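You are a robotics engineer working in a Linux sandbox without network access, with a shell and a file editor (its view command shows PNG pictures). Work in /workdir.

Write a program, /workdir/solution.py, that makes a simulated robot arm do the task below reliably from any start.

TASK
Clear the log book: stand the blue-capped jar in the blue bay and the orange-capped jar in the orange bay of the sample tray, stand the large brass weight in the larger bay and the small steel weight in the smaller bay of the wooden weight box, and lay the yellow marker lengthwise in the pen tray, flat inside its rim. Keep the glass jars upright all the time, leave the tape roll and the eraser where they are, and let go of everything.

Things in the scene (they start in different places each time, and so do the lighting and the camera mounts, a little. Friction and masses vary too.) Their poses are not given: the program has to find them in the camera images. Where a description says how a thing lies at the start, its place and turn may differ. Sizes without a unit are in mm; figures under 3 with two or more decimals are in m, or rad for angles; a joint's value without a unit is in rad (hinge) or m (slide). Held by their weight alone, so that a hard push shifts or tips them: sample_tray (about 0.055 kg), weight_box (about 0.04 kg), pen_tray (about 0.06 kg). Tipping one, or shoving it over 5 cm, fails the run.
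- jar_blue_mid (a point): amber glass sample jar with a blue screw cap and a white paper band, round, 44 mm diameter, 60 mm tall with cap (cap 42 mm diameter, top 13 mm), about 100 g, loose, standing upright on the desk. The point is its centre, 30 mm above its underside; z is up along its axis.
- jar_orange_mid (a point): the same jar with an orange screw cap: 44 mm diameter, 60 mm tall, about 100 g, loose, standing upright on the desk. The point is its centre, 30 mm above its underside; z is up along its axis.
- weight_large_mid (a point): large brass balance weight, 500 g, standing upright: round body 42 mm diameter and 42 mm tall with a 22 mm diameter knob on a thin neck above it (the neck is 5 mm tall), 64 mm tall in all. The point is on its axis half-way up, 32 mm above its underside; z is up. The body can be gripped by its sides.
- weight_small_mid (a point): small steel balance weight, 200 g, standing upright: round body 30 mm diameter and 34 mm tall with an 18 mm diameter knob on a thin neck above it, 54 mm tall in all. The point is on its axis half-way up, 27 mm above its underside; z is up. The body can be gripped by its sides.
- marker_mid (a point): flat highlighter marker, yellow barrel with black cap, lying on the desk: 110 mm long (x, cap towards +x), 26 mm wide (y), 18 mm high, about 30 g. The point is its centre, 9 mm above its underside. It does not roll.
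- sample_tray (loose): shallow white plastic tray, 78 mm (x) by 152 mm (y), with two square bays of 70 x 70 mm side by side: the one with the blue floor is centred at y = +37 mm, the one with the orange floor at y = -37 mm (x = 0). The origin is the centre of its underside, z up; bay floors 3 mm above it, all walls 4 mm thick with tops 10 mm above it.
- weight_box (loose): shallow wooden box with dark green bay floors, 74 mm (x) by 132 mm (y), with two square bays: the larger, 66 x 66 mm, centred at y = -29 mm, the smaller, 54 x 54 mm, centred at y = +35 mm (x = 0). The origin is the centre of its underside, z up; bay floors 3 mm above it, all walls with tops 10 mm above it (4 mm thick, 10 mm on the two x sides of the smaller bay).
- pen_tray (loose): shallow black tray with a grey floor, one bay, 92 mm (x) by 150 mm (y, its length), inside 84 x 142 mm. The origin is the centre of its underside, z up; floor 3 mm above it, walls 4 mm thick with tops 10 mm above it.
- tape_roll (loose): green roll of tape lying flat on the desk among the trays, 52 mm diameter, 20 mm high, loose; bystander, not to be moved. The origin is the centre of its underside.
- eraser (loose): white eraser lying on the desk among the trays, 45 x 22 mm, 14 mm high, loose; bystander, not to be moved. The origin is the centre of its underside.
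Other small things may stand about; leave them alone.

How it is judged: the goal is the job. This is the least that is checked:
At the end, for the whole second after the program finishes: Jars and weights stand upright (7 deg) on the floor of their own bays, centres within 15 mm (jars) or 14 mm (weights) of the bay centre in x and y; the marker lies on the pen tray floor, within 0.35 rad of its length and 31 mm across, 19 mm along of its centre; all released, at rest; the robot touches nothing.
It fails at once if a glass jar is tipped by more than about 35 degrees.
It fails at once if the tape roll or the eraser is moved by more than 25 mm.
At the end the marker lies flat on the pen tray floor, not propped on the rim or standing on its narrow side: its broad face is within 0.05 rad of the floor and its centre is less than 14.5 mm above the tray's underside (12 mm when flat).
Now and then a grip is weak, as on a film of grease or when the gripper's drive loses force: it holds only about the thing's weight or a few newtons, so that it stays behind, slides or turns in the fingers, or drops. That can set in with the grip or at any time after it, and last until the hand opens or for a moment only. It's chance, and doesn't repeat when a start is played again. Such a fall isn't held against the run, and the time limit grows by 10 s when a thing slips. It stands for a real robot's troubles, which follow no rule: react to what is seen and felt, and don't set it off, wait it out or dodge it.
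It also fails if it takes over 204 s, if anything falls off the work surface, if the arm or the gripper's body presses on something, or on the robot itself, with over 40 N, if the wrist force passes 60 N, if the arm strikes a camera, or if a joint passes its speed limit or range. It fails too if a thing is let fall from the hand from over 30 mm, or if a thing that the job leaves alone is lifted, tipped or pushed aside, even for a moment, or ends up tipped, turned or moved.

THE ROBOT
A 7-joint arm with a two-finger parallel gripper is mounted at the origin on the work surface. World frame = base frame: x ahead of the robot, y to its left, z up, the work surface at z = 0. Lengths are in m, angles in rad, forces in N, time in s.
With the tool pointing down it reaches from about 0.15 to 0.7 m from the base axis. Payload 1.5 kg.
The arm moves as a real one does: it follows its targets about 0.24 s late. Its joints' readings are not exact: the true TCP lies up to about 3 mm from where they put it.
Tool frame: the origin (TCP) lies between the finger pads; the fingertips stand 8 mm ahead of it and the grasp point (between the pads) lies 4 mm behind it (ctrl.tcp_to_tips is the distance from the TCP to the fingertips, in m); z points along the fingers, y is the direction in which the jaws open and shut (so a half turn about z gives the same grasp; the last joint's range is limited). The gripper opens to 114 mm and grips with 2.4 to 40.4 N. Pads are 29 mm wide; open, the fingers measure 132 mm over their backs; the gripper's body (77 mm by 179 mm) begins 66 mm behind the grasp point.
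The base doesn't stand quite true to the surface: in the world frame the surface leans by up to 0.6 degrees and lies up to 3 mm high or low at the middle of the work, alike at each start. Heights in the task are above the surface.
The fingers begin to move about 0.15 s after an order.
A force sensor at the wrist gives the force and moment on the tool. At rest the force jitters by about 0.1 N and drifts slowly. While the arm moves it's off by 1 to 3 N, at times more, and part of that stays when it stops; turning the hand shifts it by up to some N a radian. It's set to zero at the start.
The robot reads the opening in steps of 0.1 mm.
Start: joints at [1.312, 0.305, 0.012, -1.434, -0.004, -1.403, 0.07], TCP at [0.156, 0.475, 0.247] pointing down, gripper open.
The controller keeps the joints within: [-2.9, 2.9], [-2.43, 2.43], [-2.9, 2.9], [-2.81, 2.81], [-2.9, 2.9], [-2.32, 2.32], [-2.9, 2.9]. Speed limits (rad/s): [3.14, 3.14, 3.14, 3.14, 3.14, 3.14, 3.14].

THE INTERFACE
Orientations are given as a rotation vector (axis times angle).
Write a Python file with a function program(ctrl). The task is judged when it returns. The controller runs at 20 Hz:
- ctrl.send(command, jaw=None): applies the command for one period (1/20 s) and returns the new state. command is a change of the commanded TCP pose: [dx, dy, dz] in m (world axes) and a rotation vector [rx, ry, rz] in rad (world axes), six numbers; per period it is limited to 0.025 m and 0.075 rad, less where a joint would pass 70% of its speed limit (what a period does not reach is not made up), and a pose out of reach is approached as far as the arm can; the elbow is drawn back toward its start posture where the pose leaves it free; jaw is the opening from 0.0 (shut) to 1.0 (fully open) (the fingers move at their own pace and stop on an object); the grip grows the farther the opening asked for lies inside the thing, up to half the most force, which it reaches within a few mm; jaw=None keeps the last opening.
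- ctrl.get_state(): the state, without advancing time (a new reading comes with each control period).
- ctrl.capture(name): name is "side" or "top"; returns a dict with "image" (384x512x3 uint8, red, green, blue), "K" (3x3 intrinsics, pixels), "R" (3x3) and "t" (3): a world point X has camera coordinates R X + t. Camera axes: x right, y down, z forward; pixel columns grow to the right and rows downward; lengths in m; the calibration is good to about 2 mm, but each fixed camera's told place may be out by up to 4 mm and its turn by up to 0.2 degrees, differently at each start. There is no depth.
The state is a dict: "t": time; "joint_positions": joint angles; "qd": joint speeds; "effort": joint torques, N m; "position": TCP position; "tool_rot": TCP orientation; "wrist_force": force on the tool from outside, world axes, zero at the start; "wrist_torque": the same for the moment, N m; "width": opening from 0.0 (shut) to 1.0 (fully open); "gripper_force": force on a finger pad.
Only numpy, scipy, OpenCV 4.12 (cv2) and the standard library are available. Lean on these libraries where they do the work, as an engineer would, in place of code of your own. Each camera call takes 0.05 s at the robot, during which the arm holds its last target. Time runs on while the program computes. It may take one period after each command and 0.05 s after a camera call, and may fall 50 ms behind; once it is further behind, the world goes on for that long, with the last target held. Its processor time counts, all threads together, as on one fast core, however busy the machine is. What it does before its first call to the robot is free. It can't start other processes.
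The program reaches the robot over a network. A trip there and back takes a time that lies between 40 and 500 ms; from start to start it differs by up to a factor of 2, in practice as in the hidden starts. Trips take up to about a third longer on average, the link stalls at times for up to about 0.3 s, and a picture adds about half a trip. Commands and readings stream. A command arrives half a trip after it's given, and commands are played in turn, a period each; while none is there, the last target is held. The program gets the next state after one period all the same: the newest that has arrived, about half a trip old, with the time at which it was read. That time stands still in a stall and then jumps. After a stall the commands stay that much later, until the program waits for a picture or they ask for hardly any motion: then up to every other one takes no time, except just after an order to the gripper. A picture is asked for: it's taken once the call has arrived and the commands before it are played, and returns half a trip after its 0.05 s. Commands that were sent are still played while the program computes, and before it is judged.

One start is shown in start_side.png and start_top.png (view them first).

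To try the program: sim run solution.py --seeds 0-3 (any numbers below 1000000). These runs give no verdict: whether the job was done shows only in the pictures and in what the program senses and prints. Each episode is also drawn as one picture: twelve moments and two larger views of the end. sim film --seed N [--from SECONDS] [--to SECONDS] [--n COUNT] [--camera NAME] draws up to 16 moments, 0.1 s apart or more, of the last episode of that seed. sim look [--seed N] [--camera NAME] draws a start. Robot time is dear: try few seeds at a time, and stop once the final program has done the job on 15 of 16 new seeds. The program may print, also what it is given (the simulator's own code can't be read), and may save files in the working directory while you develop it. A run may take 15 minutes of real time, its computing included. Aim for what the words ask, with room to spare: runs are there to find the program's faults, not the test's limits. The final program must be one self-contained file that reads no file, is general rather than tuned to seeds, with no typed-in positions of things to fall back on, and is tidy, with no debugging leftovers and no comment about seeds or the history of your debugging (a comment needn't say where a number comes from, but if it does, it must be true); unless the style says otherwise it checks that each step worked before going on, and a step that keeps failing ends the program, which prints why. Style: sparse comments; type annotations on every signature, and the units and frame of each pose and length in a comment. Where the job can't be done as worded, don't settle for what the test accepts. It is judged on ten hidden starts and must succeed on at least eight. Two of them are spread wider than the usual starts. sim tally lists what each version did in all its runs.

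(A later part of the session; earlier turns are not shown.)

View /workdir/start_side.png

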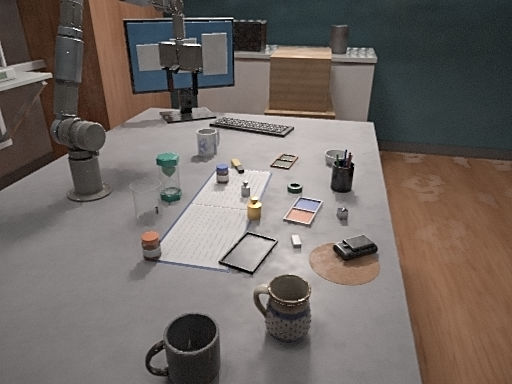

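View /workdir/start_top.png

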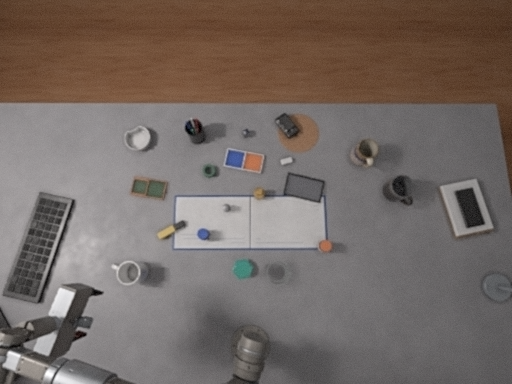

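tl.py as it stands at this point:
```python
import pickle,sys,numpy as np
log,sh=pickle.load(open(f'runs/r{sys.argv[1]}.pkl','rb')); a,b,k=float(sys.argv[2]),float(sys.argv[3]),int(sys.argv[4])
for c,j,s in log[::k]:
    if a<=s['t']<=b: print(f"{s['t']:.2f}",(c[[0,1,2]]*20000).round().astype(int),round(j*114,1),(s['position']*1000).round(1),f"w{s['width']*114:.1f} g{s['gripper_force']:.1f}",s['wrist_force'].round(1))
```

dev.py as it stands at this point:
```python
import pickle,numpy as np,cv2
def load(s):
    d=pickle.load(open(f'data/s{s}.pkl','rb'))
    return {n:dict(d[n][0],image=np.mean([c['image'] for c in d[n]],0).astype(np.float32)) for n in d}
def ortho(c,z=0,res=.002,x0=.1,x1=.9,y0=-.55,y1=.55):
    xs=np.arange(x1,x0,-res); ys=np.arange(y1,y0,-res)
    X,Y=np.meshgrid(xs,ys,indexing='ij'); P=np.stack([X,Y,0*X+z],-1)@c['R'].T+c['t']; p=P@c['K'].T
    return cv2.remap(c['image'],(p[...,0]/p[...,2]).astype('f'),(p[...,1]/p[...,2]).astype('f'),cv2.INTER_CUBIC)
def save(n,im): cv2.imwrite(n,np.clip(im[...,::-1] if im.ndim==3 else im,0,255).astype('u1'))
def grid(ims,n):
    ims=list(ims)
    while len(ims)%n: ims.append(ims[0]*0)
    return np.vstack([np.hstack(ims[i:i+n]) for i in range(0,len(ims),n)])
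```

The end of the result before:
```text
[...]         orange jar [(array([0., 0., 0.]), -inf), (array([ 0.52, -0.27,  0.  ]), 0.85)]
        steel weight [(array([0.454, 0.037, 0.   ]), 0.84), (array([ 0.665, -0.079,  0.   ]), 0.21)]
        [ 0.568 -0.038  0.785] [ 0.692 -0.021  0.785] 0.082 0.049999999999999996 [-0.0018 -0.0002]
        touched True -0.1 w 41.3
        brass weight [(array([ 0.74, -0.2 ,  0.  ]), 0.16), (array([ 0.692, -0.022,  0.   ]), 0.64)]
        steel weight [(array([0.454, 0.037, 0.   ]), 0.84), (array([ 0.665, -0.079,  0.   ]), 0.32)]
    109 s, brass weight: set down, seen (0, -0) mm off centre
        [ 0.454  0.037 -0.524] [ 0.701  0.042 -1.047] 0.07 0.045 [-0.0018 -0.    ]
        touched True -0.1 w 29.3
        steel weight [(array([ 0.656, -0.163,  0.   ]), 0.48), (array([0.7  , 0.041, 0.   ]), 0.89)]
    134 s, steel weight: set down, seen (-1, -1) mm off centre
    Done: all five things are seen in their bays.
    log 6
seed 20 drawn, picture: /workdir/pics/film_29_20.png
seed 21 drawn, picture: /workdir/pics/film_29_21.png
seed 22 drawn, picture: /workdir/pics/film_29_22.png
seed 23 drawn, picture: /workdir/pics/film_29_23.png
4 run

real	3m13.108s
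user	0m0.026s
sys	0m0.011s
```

```bash
cd /workdir; python3 tl.py 6 75 79.5 2; echo; python3 tl.py 7 95.5 98 2;echo;  python3 tl.py 7 13 17 4; python3 -c "
from dev import *
log,sh=pickle.load(open('runs/r7.pkl','rb'))
ims=[]
for i in range(3):
  for k in(0,2):
    c=sh[4*i+k]; q=c['K']@(c['R']@np.r_[.47,.033,.03]+c['t']); ims.append(cv2.resize(cv2.getRectSubPix(c['image'],(70,50),tuple(q[:2]/q[2])),None,fx=6,fy=6,interpolation=cv2.INTER_CUBIC))
save('m.png',grid(ims,2))"
```

View /workdir/m.png

```text
75.05 [0 0 0] 36.0 [ 522.1 -274.6   30.6] w43.3 g15.4 [-1.6 -0.9  1.7]
75.15 [0 0 0] 36.0 [ 522.1 -274.6   30.5] w43.3 g15.4 [-1.5 -0.7  1.4]
75.25 [0 0 0] 36.0 [ 522.1 -274.6   30.4] w43.3 g15.4 [-1.5 -0.8  1.4]
75.34 [0 0 0] 36.0 [ 522.1 -274.6   30.4] w43.3 g15.4 [-1.4 -0.7  1.5]
75.45 [0 0 0] 36.0 [ 522.1 -274.6   30.4] w43.3 g15.4 [-1.6 -0.8  1.6]
75.55 [0 0 0] 36.0 [ 522.1 -274.6   30.4] w43.3 g15.4 [-1.6 -0.8  1.6]
75.65 [0 0 0] 36.0 [ 522.1 -274.5   30.3] w43.3 g15.4 [-1.4 -0.9  1.9]
75.75 [0 0 0] 36.0 [ 522.1 -274.5   30.3] w43.3 g15.4 [-1.6 -0.9  1.7]
75.85 [0 0 0] 36.0 [ 522.1 -274.5   30.3] w43.3 g15.4 [-1.7 -0.9  1.8]
75.95 [0 0 0] 36.0 [ 522.1 -274.5   30.3] w43.3 g15.4 [-1.5 -0.8  1.6]
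76.05 [0 0 0] 36.0 [ 522.1 -274.5   30.3] w43.3 g15.4 [-1.4 -0.8  1.6]
76.15 [0 0 0] 36.0 [ 522.1 -274.5   30.3] w43.3 g15.4 [-1.5 -1.   1.4]
76.25 [0 0 0] 36.0 [ 522.1 -274.5   30.3] w43.3 g15.4 [-1.5 -0.9  1.8]
76.35 [0 0 0] 36.0 [ 522.1 -274.5   30.3] w43.3 g15.4 [-1.5 -0.9  1.8]
76.45 [0 0 0] 36.0 [ 522.1 -274.5   30.2] w43.3 g15.4 [-1.3 -1.1  1.5]
76.55 [0 0 0] 36.0 [ 522.1 -274.5   30.2] w43.3 g15.4 [-1.8 -0.8  1.7]
76.65 [0 0 0] 36.0 [ 522.1 -274.5   30.2] w43.3 g15.4 [-1.5 -0.8  1.7]
76.75 [0 0 0] 36.0 [ 522.1 -274.5   30.2] w43.3 g15.4 [-1.6 -0.8  1.6]
76.85 [0 0 0] 36.0 [ 522.1 -274.5   30.2] w43.3 g15.4 [-1.4 -0.7  1.8]
76.95 [0 0 0] 36.0 [ 522.1 -274.5   30.2] w43.3 g15.4 [-1.4 -0.8  1.7]
77.05 [0 0 0] 36.0 [ 522.1 -274.5   30.2] w43.3 g15.4 [-1.7 -0.8  1.5]
77.15 [0 0 0] 36.0 [ 522.1 -274.5   30.2] w43.3 g15.4 [-1.7 -0.7  1.7]
77.25 [0 0 0] 36.0 [ 522.1 -274.5   30.2] w43.3 g15.4 [-1.4 -0.7  1.6]
77.35 [0 0 0] 36.0 [ 522.1 -274.5   30.2] w43.3 g15.4 [-1.7 -1.   1.6]
77.45 [0 0 0] 36.0 [ 522.1 -274.5   30.2] w43.3 g15.4 [-1.5 -0.8  1.8]
77.55 [0 0 0] 36.0 [ 522.1 -274.5   30.1] w43.3 g15.4 [-1.5 -0.8  1.7]
77.65 [0 0 0] 36.0 [ 522.1 -274.5   30.1] w43.3 g15.4 [-1.6 -0.8  1.7]
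77.75 [0 0 0] 36.0 [ 522.1 -274.5   30.1] w43.3 g15.4 [-1.5 -0.8  1.8]
77.85 [0 0 0] 36.0 [ 522.1 -274.5   30.1] w43.3 g15.4 [-1.5 -0.6  1.4]
77.95 [0 0 0] 36.0 [ 522.1 -274.5   30.1] w43.3 g15.4 [-1.7 -0.8  1.7]
78.05 [0 0 0] 36.0 [ 522.1 -274.5   30.1] w43.3 g15.4 [-1.5 -0.8  1.5]
78.15 [0 0 0] 36.0 [ 522.1 -274.5   30.1] w43.3 g15.4 [-1.4 -1.   1.5]
78.24 [0 0 0] 36.0 [ 522.1 -274.5   30.1] w43.3 g15.4 [-1.6 -0.9  1.8]
78.35 [0 0 0] 36.0 [ 522.1 -274.5   30.1] w43.3 g15.4 [-1.5 -0.9  1.6]
78.45 [0 0 0] 36.0 [ 522.1 -274.5   30.1] w43.3 g15.4 [-1.5 -0.8  1.6]
78.55 [0 0 0] 36.0 [ 522.1 -274.5   30.1] w43.3 g15.4 [-1.5 -1.   1.4]
78.64 [0 0 0] 36.0 [ 522.1 -274.5   30.1] w43.3 g15.4 [-1.5 -0.6  1.7]
78.74 [0 0 0] 36.0 [ 522.1 -274.4   30. ] w43.3 g15.4 [-1.6 -0.9  1.3]
78.85 [0 0 0] 36.0 [ 522.1 -274.4   30. ] w43.3 g15.4 [-1.5 -0.9  1.5]
78.95 [0 0 0] 36.0 [ 522.1 -274.4   30. ] w43.3 g15.4 [-1.5 -0.8  1.5]
79.05 [0 0 0] 36.0 [ 522.1 -274.4   30. ] w43.3 g15.4 [-1.4 -0.8  1.6]
79.15 [0 0 0] 36.0 [ 522.1 -274.4   30. ] w43.3 g15.4 [-1.6 -1.   1.5]
79.25 [0 0 0] 36.0 [ 522.1 -274.4   30. ] w43.3 g15.4 [-1.5 -1.2  1.3]
79.35 [0 0 0] 36.0 [ 522.1 -274.4   30. ] w43.3 g15.4 [-1.6 -0.9  1.5]
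79.45 [0 0 0] 36.0 [ 522.1 -274.4   30. ] w43.3 g15.4 [-1.5 -0.9  1.4]

95.53 [  0   0 -10] 36.0 [606.2 231.3  43.3] w43.2 g20.2 [ 0.2 -0.1 -0.8]
95.62 [  0   0 -10] 36.0 [606.2 231.3  42.3] w43.2 g20.2 [-0.2 -0.  -0.7]
95.72 [  0   0 -10] 36.0 [606.2 231.3  41.4] w43.2 g20.2 [-0. -0. -1.]
95.83 [  0   0 -11] 36.0 [606.2 231.3  40.3] w43.2 g20.2 [-0.1  0.3 -0.7]
95.92 [ 0  0 -7] 36.0 [606.2 231.3  39.3] w43.2 g20.2 [ 0.2  0.1 -0.5]
96.03 [  0   0 -10] 36.0 [606.2 231.3  38.3] w43.2 g20.2 [ 0.4 -0.2 -0.6]
96.12 [  0   0 -10] 36.0 [606.2 231.3  37.3] w43.2 g20.2 [ 0.1  0.1 -0.6]
96.22 [0 0 0] 36.0 [606.2 231.3  36.3] w43.2 g20.2 [-0.2 -0.2 -0.7]
96.33 [0 0 0] 36.0 [606.3 231.3  35.5] w43.2 g20.2 [-0.1 -0.1  0.1]
96.42 [0 0 0] 36.0 [606.3 231.3  35.4] w43.2 g20.2 [-0.4  0.1  2.2]
96.53 [0 0 0] 36.0 [606.3 231.2  34.8] w43.2 g20.2 [-0.3  0.1  3.4]
96.62 [ 0  0 73] 36.0 [606.3 231.1  33.7] w43.2 g20.2 [-0.  -0.1  3.4]
96.71 [0 0 0] 36.0 [606.3 231.1  32.8] w43.2 g20.2 [-0.1  0.3  3.5]
96.83 [0 0 0] 36.0 [606.3 231.1  32.1] w43.3 g20.2 [-0.1 -0.   2.9]
96.92 [0 0 0] 58.0 [606.3 231.1  31.8] w43.3 g20.2 [-0.  -0.3  2.8]
97.02 [0 0 0] 58.0 [606.3 231.1  31.8] w43.3 g20.2 [-0.2 -0.3  2.6]
97.12 [0 0 0] 58.0 [606.3 231.1  31.7] w43.3 g20.2 [-0.1 -0.3  2.6]
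97.22 [0 0 0] 58.0 [606.2 231.1  31.8] w43.3 g20.2 [0.5 0.2 2.3]
97.32 [0 0 0] 58.0 [605.4 230.9  31.7] w43.3 g20.2 [ 0.2 -0.2  2.1]
97.42 [0 0 0] 58.0 [603.2 230.4  31.6] w51.1 g0.0 [-0.  -0.2  0.7]
97.51 [0 0 0] 58.0 [603.2 230.5  31.5] w56.7 g0.0 [0.2 0.  0.5]
97.62 [ 0  0 13] 58.0 [604.5 230.8  31.9] w57.8 g0.0 [-0.1 -0.2  0.1]
97.72 [ 0  0 40] 58.0 [605.5 231.1  32.4] w58.0 g0.0 [0.1 0.  0. ]
97.83 [ 0  0 67] 58.0 [606.  231.2  33.4] w58.0 g0.0 [-0.  0.  0.]
97.92 [ 0  0 93] 58.0 [606.2 231.3  34.2] w58.0 g0.0 [0.  0.  0.6]

13.12 [0 0 0] 56.0 [450.9 156.7  11.9] w56.0 g0.0 [-0.3 -0.1  0.1]
13.32 [0 0 0] 56.0 [450.9 156.7  11.6] w56.0 g0.0 [-0.2  0.1  0.3]
13.53 [0 0 0] 56.0 [450.9 156.7  11.6] w56.0 g0.0 [-0.1 -0.   0. ]
13.72 [0 0 0] 56.0 [450.9 156.7  11.5] w56.0 g0.0 [-0.5  0.1  0.2]
13.92 [0 0 0] 56.0 [450.9 156.6  11.5] w56.0 g0.0 [-0.2 -0.   0.1]
14.12 [0 0 0] 56.0 [450.9 156.6  11.4] w56.0 g0.0 [-0.3  0.3  0.2]
14.32 [0 0 0] 56.0 [450.9 156.6  11.4] w56.0 g0.0 [-0.4  0.2  0.3]
14.52 [0 0 0] 18.0 [450.8 156.6  11.4] w56.0 g0.0 [-0.4  0.2  0.1]
14.71 [0 0 0] 18.0 [450.8 156.6  11.4] w56.0 g0.0 [-0.3  0.   0.3]
14.93 [0 0 0] 18.0 [450.8 156.6  11.3] w56.0 g0.0 [-0.3 -0.1  0.4]
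15.12 [0 0 0] 18.0 [450.8 156.6  11.3] w43.8 g0.0 [-0.7 -0.2  0.2]
15.32 [0 0 0] 18.0 [450.8 156.6  11.3] w25.8 g20.2 [-0.4 -0.   0.1]
15.53 [0 0 0] 18.0 [450.8 156.6  11.3] w25.9 g4.8 [-0.4  0.   0.5]
15.72 [0 0 0] 56.0 [450.8 156.6  11.3] w25.9 g1.6 [-0.6 -0.2  0.5]
15.93 [0 0 0] 56.0 [450.8 156.6  11.3] w25.9 g1.6 [-0.5 -0.1  0.5]
16.12 [0 0 0] 56.0 [450.7 156.6  11.2] w33.7 g0.0 [-0.3  0.  -0.1]
16.32 [0 0 0] 56.0 [450.7 156.6  11.2] w54.0 g0.0 [-0.4 -0.2  0.2]
16.52 [ 0  0 40] 56.0 [450.7 156.6  11.2] w55.9 g0.0 [-0.4  0.1 -0. ]
16.73 [ 0  0 93] 56.0 [450.7 156.6  11.2] w56.0 g0.0 [-0.3 -0.   0.1]
16.93 [  0   0 120] 56.0 [450.7 156.5  11.5] w56.0 g0.0 [-0.   0.1 -0. ]
```

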